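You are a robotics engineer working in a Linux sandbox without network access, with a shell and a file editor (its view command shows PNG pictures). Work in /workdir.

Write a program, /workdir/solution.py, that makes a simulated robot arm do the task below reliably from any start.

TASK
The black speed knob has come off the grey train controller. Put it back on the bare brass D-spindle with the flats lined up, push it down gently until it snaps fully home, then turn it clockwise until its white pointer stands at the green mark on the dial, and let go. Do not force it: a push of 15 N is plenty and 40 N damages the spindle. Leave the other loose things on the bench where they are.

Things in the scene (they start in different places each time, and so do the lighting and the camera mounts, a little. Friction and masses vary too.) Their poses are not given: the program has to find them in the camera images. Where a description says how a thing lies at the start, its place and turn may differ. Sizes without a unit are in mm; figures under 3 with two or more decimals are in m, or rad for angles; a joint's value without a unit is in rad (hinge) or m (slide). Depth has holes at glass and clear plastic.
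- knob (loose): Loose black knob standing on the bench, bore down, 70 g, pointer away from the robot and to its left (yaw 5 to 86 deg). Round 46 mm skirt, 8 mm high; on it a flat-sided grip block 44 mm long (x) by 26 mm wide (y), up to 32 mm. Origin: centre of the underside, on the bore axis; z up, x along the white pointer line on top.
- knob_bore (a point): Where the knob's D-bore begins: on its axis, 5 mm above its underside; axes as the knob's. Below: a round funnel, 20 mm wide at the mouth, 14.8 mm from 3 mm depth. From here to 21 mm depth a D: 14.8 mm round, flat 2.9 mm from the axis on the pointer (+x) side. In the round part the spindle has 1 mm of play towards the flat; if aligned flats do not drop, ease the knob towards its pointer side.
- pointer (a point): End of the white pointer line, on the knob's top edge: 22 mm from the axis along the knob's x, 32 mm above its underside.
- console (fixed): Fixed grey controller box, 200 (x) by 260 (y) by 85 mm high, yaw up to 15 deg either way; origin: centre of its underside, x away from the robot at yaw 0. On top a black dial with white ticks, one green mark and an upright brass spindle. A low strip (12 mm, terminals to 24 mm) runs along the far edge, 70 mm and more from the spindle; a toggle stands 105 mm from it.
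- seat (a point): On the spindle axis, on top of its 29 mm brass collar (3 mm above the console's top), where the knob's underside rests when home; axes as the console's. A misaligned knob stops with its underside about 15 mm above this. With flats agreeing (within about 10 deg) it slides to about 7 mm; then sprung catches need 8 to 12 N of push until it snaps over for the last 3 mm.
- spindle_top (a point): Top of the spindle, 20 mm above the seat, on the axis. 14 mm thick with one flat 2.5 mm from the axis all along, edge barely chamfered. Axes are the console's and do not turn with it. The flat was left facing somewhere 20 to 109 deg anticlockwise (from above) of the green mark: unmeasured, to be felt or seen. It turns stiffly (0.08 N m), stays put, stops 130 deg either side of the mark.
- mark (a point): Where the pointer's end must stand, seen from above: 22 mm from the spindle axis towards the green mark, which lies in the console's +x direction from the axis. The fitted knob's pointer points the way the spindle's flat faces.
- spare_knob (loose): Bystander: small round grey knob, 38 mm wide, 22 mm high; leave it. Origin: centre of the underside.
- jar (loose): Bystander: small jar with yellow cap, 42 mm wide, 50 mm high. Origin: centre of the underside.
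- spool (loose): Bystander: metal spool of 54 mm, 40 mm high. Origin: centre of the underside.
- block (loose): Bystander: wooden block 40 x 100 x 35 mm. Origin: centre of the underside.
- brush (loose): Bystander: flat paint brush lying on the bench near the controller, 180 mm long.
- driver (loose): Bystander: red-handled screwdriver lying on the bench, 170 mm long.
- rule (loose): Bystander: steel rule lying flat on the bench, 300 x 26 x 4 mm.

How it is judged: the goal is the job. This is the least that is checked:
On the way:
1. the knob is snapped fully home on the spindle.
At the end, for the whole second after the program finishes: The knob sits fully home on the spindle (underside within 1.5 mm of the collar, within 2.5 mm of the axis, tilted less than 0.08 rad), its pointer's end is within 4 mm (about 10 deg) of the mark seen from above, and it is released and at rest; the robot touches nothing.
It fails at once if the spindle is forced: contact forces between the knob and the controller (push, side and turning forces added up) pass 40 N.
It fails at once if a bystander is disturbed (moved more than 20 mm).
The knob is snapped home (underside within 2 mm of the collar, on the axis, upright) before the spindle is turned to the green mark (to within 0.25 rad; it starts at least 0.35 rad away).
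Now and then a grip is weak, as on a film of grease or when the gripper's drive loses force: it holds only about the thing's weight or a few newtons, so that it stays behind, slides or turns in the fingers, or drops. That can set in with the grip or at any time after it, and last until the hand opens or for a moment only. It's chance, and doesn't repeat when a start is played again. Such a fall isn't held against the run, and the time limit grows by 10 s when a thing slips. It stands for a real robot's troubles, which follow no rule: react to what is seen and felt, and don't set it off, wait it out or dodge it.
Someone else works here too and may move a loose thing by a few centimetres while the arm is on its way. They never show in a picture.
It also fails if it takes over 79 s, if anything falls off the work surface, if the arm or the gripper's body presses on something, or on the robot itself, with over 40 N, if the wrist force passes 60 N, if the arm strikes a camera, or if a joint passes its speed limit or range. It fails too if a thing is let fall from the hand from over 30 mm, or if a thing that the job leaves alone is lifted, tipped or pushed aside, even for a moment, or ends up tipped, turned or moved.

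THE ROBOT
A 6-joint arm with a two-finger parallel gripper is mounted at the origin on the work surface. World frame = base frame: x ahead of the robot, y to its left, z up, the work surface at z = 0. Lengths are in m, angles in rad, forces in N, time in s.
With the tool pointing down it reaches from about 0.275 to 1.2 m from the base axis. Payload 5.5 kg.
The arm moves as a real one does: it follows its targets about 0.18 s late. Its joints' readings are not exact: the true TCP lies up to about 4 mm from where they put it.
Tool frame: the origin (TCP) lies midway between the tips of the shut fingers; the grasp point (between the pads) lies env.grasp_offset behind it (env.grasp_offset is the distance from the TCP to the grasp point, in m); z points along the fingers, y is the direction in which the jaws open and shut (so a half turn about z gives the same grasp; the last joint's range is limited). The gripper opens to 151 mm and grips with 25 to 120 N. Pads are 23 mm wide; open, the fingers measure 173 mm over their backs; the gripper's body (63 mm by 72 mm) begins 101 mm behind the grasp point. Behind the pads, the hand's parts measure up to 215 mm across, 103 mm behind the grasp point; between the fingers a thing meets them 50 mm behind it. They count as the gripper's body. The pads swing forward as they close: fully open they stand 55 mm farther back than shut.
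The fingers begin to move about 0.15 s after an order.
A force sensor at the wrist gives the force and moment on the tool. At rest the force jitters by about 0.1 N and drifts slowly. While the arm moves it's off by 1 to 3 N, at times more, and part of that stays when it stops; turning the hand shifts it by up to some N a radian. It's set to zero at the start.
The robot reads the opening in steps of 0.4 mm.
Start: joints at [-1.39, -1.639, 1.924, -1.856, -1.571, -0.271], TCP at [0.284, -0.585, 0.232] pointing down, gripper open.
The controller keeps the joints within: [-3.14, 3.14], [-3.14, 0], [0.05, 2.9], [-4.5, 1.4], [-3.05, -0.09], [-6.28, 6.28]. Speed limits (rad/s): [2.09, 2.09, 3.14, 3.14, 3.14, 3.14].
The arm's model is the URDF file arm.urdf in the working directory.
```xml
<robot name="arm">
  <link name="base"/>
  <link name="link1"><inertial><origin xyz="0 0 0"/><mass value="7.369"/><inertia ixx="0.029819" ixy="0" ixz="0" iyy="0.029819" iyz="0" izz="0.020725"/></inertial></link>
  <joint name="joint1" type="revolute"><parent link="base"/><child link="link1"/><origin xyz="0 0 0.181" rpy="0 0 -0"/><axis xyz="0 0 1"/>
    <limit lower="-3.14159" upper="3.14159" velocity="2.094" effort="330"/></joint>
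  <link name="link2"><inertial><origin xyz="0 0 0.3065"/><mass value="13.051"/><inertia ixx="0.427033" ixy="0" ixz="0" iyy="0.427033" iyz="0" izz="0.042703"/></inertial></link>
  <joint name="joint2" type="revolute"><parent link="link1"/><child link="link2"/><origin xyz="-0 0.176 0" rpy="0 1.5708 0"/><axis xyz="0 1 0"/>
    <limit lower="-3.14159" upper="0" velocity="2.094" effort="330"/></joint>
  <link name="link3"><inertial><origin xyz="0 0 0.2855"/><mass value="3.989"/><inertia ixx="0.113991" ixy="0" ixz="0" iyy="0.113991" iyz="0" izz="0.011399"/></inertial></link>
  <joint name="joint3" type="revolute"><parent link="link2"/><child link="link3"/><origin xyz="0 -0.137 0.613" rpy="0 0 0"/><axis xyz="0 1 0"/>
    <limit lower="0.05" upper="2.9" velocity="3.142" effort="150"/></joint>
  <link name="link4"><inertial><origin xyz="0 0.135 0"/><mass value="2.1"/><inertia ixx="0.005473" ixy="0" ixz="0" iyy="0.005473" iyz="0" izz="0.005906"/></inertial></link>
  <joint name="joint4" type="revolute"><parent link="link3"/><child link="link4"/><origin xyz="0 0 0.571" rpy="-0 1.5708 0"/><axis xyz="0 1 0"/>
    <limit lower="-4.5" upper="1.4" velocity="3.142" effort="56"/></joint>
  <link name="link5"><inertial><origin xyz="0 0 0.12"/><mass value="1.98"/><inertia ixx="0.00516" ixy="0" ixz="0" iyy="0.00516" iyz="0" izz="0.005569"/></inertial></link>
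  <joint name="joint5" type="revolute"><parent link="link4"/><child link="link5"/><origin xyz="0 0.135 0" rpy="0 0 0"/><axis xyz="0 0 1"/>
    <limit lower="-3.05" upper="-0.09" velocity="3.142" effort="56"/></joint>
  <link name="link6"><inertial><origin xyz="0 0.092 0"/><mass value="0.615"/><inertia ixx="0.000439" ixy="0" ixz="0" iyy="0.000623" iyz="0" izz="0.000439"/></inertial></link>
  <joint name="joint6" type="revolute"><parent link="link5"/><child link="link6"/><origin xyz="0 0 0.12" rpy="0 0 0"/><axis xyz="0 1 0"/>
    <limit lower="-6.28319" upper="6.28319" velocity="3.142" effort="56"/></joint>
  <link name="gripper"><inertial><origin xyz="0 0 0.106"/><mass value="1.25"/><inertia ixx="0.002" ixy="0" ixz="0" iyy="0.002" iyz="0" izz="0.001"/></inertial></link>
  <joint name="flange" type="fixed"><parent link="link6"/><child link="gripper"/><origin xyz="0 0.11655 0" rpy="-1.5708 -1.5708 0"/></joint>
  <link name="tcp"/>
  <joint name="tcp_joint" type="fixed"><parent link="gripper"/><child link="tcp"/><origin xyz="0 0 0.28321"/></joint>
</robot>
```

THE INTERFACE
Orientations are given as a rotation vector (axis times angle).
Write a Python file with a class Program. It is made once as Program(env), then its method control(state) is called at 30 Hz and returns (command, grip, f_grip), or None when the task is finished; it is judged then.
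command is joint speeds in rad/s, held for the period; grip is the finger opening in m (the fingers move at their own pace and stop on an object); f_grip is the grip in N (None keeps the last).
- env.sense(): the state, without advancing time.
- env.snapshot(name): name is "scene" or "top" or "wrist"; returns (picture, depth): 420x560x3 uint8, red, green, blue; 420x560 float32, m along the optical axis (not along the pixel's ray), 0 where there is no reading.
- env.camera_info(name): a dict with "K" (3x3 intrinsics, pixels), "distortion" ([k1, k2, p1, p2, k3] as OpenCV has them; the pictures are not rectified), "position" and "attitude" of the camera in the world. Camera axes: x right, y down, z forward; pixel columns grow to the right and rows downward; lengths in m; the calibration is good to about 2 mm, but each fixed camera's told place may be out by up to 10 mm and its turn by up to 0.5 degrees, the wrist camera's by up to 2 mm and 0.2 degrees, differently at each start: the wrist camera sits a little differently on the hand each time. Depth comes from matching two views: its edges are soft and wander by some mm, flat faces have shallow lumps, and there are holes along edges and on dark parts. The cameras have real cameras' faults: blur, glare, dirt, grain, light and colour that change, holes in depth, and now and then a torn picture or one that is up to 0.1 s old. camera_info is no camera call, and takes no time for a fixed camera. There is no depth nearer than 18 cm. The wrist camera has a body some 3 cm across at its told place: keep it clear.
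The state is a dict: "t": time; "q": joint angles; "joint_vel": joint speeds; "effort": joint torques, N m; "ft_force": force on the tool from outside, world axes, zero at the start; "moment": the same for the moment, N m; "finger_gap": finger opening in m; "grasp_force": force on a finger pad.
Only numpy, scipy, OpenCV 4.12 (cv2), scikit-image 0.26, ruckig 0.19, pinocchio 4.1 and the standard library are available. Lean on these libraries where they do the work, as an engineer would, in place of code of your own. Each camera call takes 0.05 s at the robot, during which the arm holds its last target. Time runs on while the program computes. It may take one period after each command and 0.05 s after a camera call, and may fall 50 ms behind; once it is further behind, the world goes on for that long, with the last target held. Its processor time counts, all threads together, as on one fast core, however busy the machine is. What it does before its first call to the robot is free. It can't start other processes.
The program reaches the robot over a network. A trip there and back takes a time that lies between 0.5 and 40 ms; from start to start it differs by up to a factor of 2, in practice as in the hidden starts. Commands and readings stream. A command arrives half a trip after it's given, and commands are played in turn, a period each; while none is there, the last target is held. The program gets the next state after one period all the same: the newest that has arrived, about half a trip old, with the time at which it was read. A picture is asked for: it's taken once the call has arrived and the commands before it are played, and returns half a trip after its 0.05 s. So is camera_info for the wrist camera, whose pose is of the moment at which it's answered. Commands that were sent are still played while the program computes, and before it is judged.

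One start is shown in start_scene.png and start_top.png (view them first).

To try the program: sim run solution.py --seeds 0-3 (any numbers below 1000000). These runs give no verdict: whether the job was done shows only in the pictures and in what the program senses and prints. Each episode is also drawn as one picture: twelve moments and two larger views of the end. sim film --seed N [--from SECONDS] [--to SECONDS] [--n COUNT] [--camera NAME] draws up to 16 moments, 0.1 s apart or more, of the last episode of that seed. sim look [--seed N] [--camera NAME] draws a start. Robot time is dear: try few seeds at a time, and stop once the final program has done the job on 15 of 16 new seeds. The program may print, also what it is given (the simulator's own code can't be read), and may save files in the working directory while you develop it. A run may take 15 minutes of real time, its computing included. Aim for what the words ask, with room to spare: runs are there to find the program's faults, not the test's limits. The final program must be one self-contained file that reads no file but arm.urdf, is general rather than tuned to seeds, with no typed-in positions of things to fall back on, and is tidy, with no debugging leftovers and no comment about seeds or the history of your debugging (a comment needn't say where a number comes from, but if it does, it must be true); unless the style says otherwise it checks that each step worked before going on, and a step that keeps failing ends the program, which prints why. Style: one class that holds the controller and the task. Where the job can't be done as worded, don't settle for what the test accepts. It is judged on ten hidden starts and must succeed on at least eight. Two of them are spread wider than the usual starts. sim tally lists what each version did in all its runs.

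View /workdir/start_scene.png

View /workdir/start_top.png

```bash
cd /workdir; ls -la; sim --help; sim run --help; sim look --help; sim film --help; nproc; python --version
```

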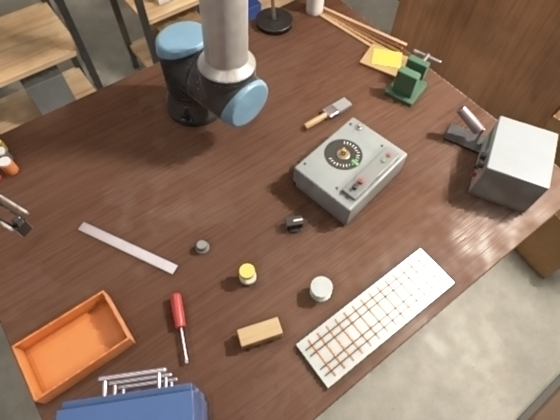

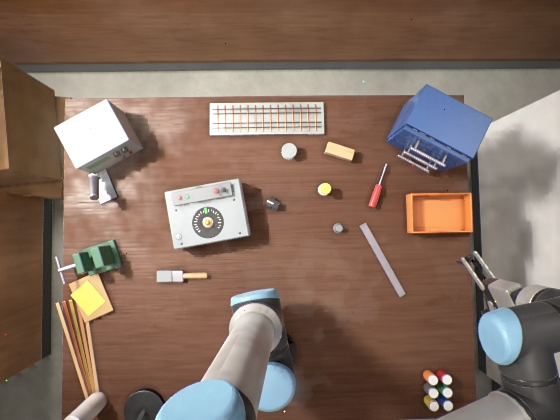

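```text
total 616
drwxr-xr-x  3 agent agent   4096 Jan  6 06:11 .
drwxr-xr-x 23 root  root    4096 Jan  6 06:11 ..
-rw-r--r--  1 agent agent   2863 Jan  1  1970 arm.urdf
drwxr-xr-x  2 agent agent   4096 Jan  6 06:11 pics
-rw-r--r--  1 agent agent 312150 Jan  1  1970 start_scene.png
-rw-r--r--  1 agent agent 295603 Jan  1  1970 start_top.png
usage: sim [-h] {run,look,film,tally} ...

positional arguments:
  {run,look,film,tally}

options:
  -h, --help            show this help message and exit
usage: sim run [-h] [--seeds SEEDS] [--film] program

positional arguments:
  program

options:
  -h, --help     show this help message and exit
  --seeds SEEDS
  --film
usage: sim look [-h] [--seed SEED] [--camera CAMERA]

options:
  -h, --help       show this help message and exit
  --seed SEED
  --camera CAMERA
usage: sim film [-h] [--seed SEED] [--from START] [--to STOP] [--n N]
                [--camera CAMERA]

options:
  -h, --help       show this help message and exit
  --seed SEED
  --from START
  --to STOP
  --n N
  --camera CAMERA
4
Python 3.13.15
```

```bash
cd /workdir; cat arm.urdf | head -5; for s in 1 2 3; do sim look --seed $s --camera top; done; sim look --seed 1 --camera wrist; ls pics; sim tally; python -c "import matplotlib; print(1)"
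```

```text
<robot name="arm">
  <link name="base"/>
  <link name="link1"><inertial><origin xyz="0 0 0"/><mass value="7.369"/><inertia ixx="0.029819" ixy="0" ixz="0" iyy="0.029819" iyz="0" izz="0.020725"/></inertial></link>
  <joint name="joint1" type="revolute"><parent link="base"/><child link="link1"/><origin xyz="0 0 0.181" rpy="0 0 -0"/><axis xyz="0 0 1"/>
    <limit lower="-3.14159" upper="3.14159" velocity="2.094" effort="330"/></joint>
picture: /workdir/pics/look_1.png
picture: /workdir/pics/look_2.png
picture: /workdir/pics/look_3.png
picture: /workdir/pics/look_4.png
look_1.png
look_2.png
look_3.png
look_4.png
no runs yet
Traceback (most recent call last):
  File "<string>", line 1, in <module>
    import matplotlib; print(1)
    ^^^^^^^^^^^^^^^^^
ModuleNotFoundError: No module named 'matplotlib'
```

View /workdir/pics/look_1.png

View /workdir/pics/look_2.png

View /workdir/pics/look_3.png

View /workdir/pics/look_4.png

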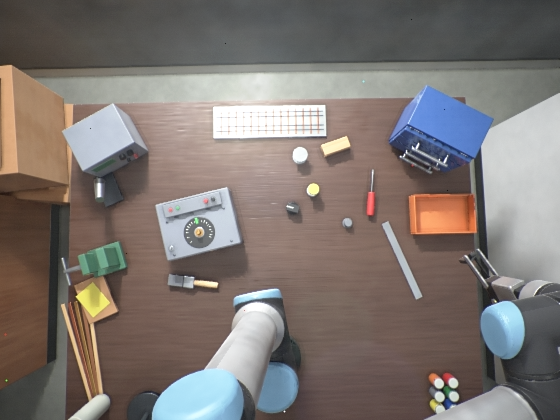

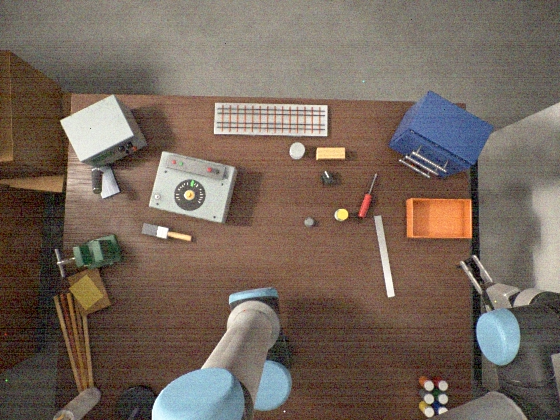

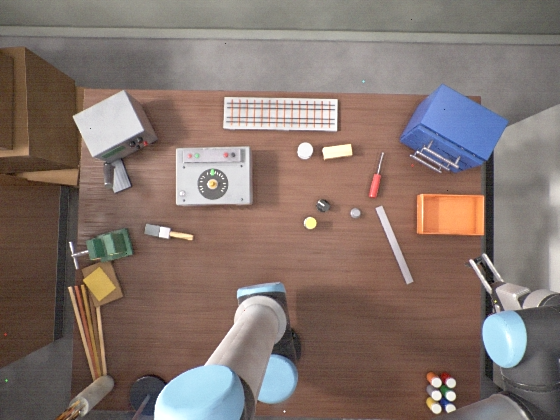

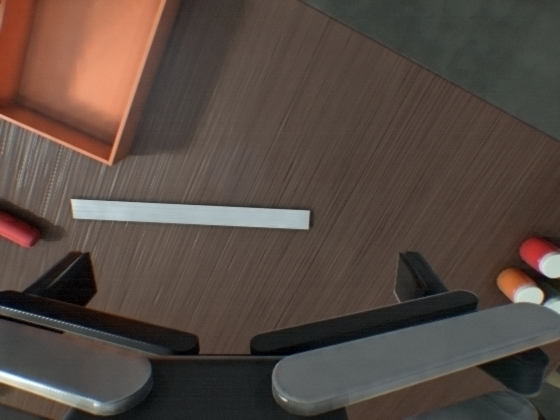

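```bash
cd /workdir; mkdir -p dev; cat > dev/cap0.py <<'E'
import numpy as np, pickle, time, os
import pinocchio as pin
class Program:
    def __init__(s, env):
        s.env=env
        m=pin.buildModelFromUrdf('arm.urdf'); d=m.createData()
        st=env.sense(); print(st, env.grasp_offset, [a for a in dir(env) if a[0]!='_'])
        pin.framesForwardKinematics(m,d,np.array(st['q'])); T=d.oMf[m.getFrameId('tcp')]; print(T)
        out={'st':st}
        for n in ('top','scene','wrist'):
            i=env.camera_info(n); print(n,i); out[n]=(i,env.snapshot(n))
        i=out['wrist'][0]
        print(T.inverse()*pin.SE3(pin.exp3(np.array(i['attitude'])),np.array(i['position'])))
        pickle.dump(out,open('dev/c0_%d.pkl'%len([f for f in os.listdir('dev') if f.startswith('c0_')]),'wb'))
    def control(s,st): return None
E
sim run dev/cap0.py --seeds 0-2; ls dev; sim tally
```

```text
seed 0: ran (1.45 s)
  peaks (forces smoothed over 0.04 s; joint_speed as a share of its limit): {'wrist_N': 0.04, 'joint_speed': 0.0}
  printed:
    {'t': 0.0, 'q': array([-1.39000295, -1.63870143,  1.92420565, -1.85629898, -1.57079906,
           -0.27100762]), 'joint_vel': array([ 0.00105019, -0.00053619, -0.00288606, -0.00022475, -0.00228215,
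            0.00028224]), 'effort': array([ 5.78920952e-03, -4.04356915e+01, -4.71503103e+01, -4.51841080e+00,
            6.29547629e-03,  2.91269570e-03]), 'ft_force': array([0., 0., 0.]), 'moment': array([-6.93017145e-05, -9.75097264e-04,  5.89846476e-04]), 'grasp_force': 0.0, 'finger_gap': 0.15066} 0.018 ['Unreachable', 'camera_info', 'grasp_offset', 'sense', 'snapshot']
      R =
         0.43659    -0.899661 -7.59611e-06
       -0.899661     -0.43659  6.65933e-06
    -9.30752e-06  3.92652e-06           -1
      p =  0.283775 -0.584796  0.232007
    
    top {'K': array([[343.35875,   0.     , 282.20375],
           [  0.     , 342.92125, 209.5175 ],
           [  0.     ,   0.     ,   1.     ]]), 'distortion': array([-5.412e-02,  6.110e-02, -9.800e-04, -9.000e-05, -2.060e-02]), 'position': array([ 0.45180316, -0.04328647,  1.23543276]), 'attitude': array([-2.17920105,  2.20141236, -0.07160276])}
    scene {'K': array([[430.38333333,   0.        , 278.8       ],
           [  0.        , 430.38333333, 206.        ],
           [  0.        ,   0.        ,   1.        ]]), 'distortion': array([0.0076, 0.    , 0.    , 0.    , 0.    ]), 'position': array([ 0.94418236, -0.37728882,  1.06554241]), 'attitude': array([-2.38657646, -1.162849  ,  0.30671571])}
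    wrist {'K': array([[383.43666667,   0.        , 279.5       ],
           [  0.        , 384.545     , 209.5       ],
           [  0.        ,   0.        ,   1.        ]]), 'distortion': array([-0.063,  0.06 ,  0.   ,  0.   ,  0.   ]), 'position': array([ 0.31003608, -0.67565877,  0.45414451]), 'attitude': array([ 0.6776489 , -2.94137171, -0.52213426])}
      R =
     0.00103745   -0.938917   -0.344141
       0.999999  0.00102689 0.000212943
     0.00015346   -0.344141    0.938918
      p = 0.0932088 0.0160448 -0.222138
seed 1: ran (1.45 s)
  peaks (forces smoothed over 0.04 s; joint_speed as a share of its limit): {'wrist_N': 0.04, 'joint_speed': 0.0}
  printed:
    {'t': 0.0, 'q': array([-1.38999938, -1.63869816,  1.92420066, -1.85630255, -1.57079805,
           -0.27099816]), 'joint_vel': array([-0.00043568,  0.00051125, -0.00256915,  0.0005801 ,  0.00185258,
            0.00215708]), 'effort': array([ 7.33488836e-03, -4.04450382e+01, -4.71467825e+01, -4.51735227e+00,
            1.41719117e-02,  6.69918613e-03]), 'ft_force': array([0., 0., 0.]), 'moment': array([0.01130193, 0.00753419, 0.00425869]), 'grasp_force': 0.0, 'finger_gap': 0.15066} 0.018 ['Unreachable', 'camera_info', 'grasp_offset', 'sense', 'snapshot']
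      R =
        0.436585    -0.899663 -5.65409e-06
       -0.899663    -0.436585  1.65535e-06
    -3.95774e-06  4.36408e-06           -1
      p =  0.283779 -0.584799  0.232009
    
    top {'K': array([[343.35875,   0.     , 282.20375],
           [  0.     , 342.92125, 209.5175 ],
           [  0.     ,   0.     ,   1.     ]]), 'distortion': array([-5.412e-02,  6.110e-02, -9.800e-04, -9.000e-05, -2.060e-02]), 'position': array([ 0.42935003, -0.03120399,  1.25331618]), 'attitude': array([-2.15985028,  2.20390527, -0.075742  ])}
    scene {'K': array([[430.38333333,   0.        , 278.8       ],
           [  0.        , 430.38333333, 206.        ],
           [  0.        ,   0.        ,   1.        ]]), 'distortion': array([0.0076, 0.    , 0.    , 0.    , 0.    ]), 'position': array([ 0.94870624, -0.3975342 ,  1.023337  ]), 'attitude': array([-2.37559982, -1.11264532,  0.30389531])}
    wrist {'K': array([[383.43666667,   0.        , 279.5       ],
           [  0.        , 384.545     , 209.5       ],
           [  0.        ,   0.        ,   1.        ]]), 'distortion': array([-0.063,  0.06 ,  0.   ,  0.   ,  0.   ]), 'position': array([ 0.31003814, -0.67565811,  0.4541453 ]), 'attitude': array([ 0.6776489 , -2.94137171, -0.52213426])}
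      R =
     0.00104333   -0.938916   -0.344146
       0.999999  0.00103257 0.000214558
    0.000153903   -0.344146    0.938916
      p =  0.093206 0.0160438 -0.222137
seed 2: ran (1.45 s)
  peaks (forces smoothed over 0.04 s; joint_speed as a share of its limit): {'wrist_N': 0.04, 'joint_speed': 0.0}
  printed:
    {'t': 0.0, 'q': array([-1.38999456, -1.63869803,  1.92420296, -1.85629932, -1.57080194,
           -0.27099529]), 'joint_vel': array([-0.00070363, -0.00083029,  0.0006321 ,  0.00144478,  0.00081144,
           -0.00129771]), 'effort': array([ 5.81481530e-03, -4.04513212e+01, -4.71505888e+01, -4.51855289e+00,
            6.94223730e-03, -5.07277179e-03]), 'ft_force': array([0., 0., 0.]), 'moment': array([-0.0001735 ,  0.00164192,  0.00123816]), 'grasp_force': 0.0, 'finger_gap': 0.15066} 0.018 ['Unreachable', 'camera_info', 'grasp_offset', 'sense', 'snapshot']
      R =
        0.436586    -0.899662 -1.04991e-05
       -0.899662    -0.436586  6.51416e-06
    -1.04443e-05  6.60163e-06           -1
      p =  0.283779 -0.584796  0.232007
    
    top {'K': array([[343.35875,   0.     , 282.20375],
           [  0.     , 342.92125, 209.5175 ],
           [  0.     ,   0.     ,   1.     ]]), 'distortion': array([-5.412e-02,  6.110e-02, -9.800e-04, -9.000e-05, -2.060e-02]), 'position': array([ 0.444286  , -0.01616161,  1.26309458]), 'attitude': array([-2.21324777,  2.18068615, -0.10401277])}
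    scene {'K': array([[430.38333333,   0.        , 278.8       ],
           [  0.        , 430.38333333, 206.        ],
           [  0.        ,   0.        ,   1.        ]]), 'distortion': array([0.0076, 0.    , 0.    , 0.    , 0.    ]), 'position': array([ 0.96220889, -0.36790899,  1.0473458 ]), 'attitude': array([-2.38760289, -1.17763269,  0.32171424])}
    wrist {'K': array([[383.43666667,   0.        , 279.5       ],
           [  0.        , 384.545     , 209.5       ],
           [  0.        ,   0.        ,   1.        ]]), 'distortion': array([-0.063,  0.06 ,  0.   ,  0.   ,  0.   ]), 'position': array([ 0.3100399 , -0.67565518,  0.45414623]), 'attitude': array([ 0.6776489 , -2.94137171, -0.52213426])}
      R =
     0.00104139   -0.938918    -0.34414
       0.999999  0.00103151 0.000211787
    0.000156134    -0.34414    0.938918
      p = 0.0932056 0.0160439  -0.22214
3 run
c0_0.pkl
c0_1.pkl
c0_2.pkl
cap0.py
version 1, dev/cap0.py: 3 runs, on seeds 0-2; peak wrist force 0 N, highest fall 0 mm, largest shift of a thing to be left alone 0 mm
The program as it stands hasn't run.
```

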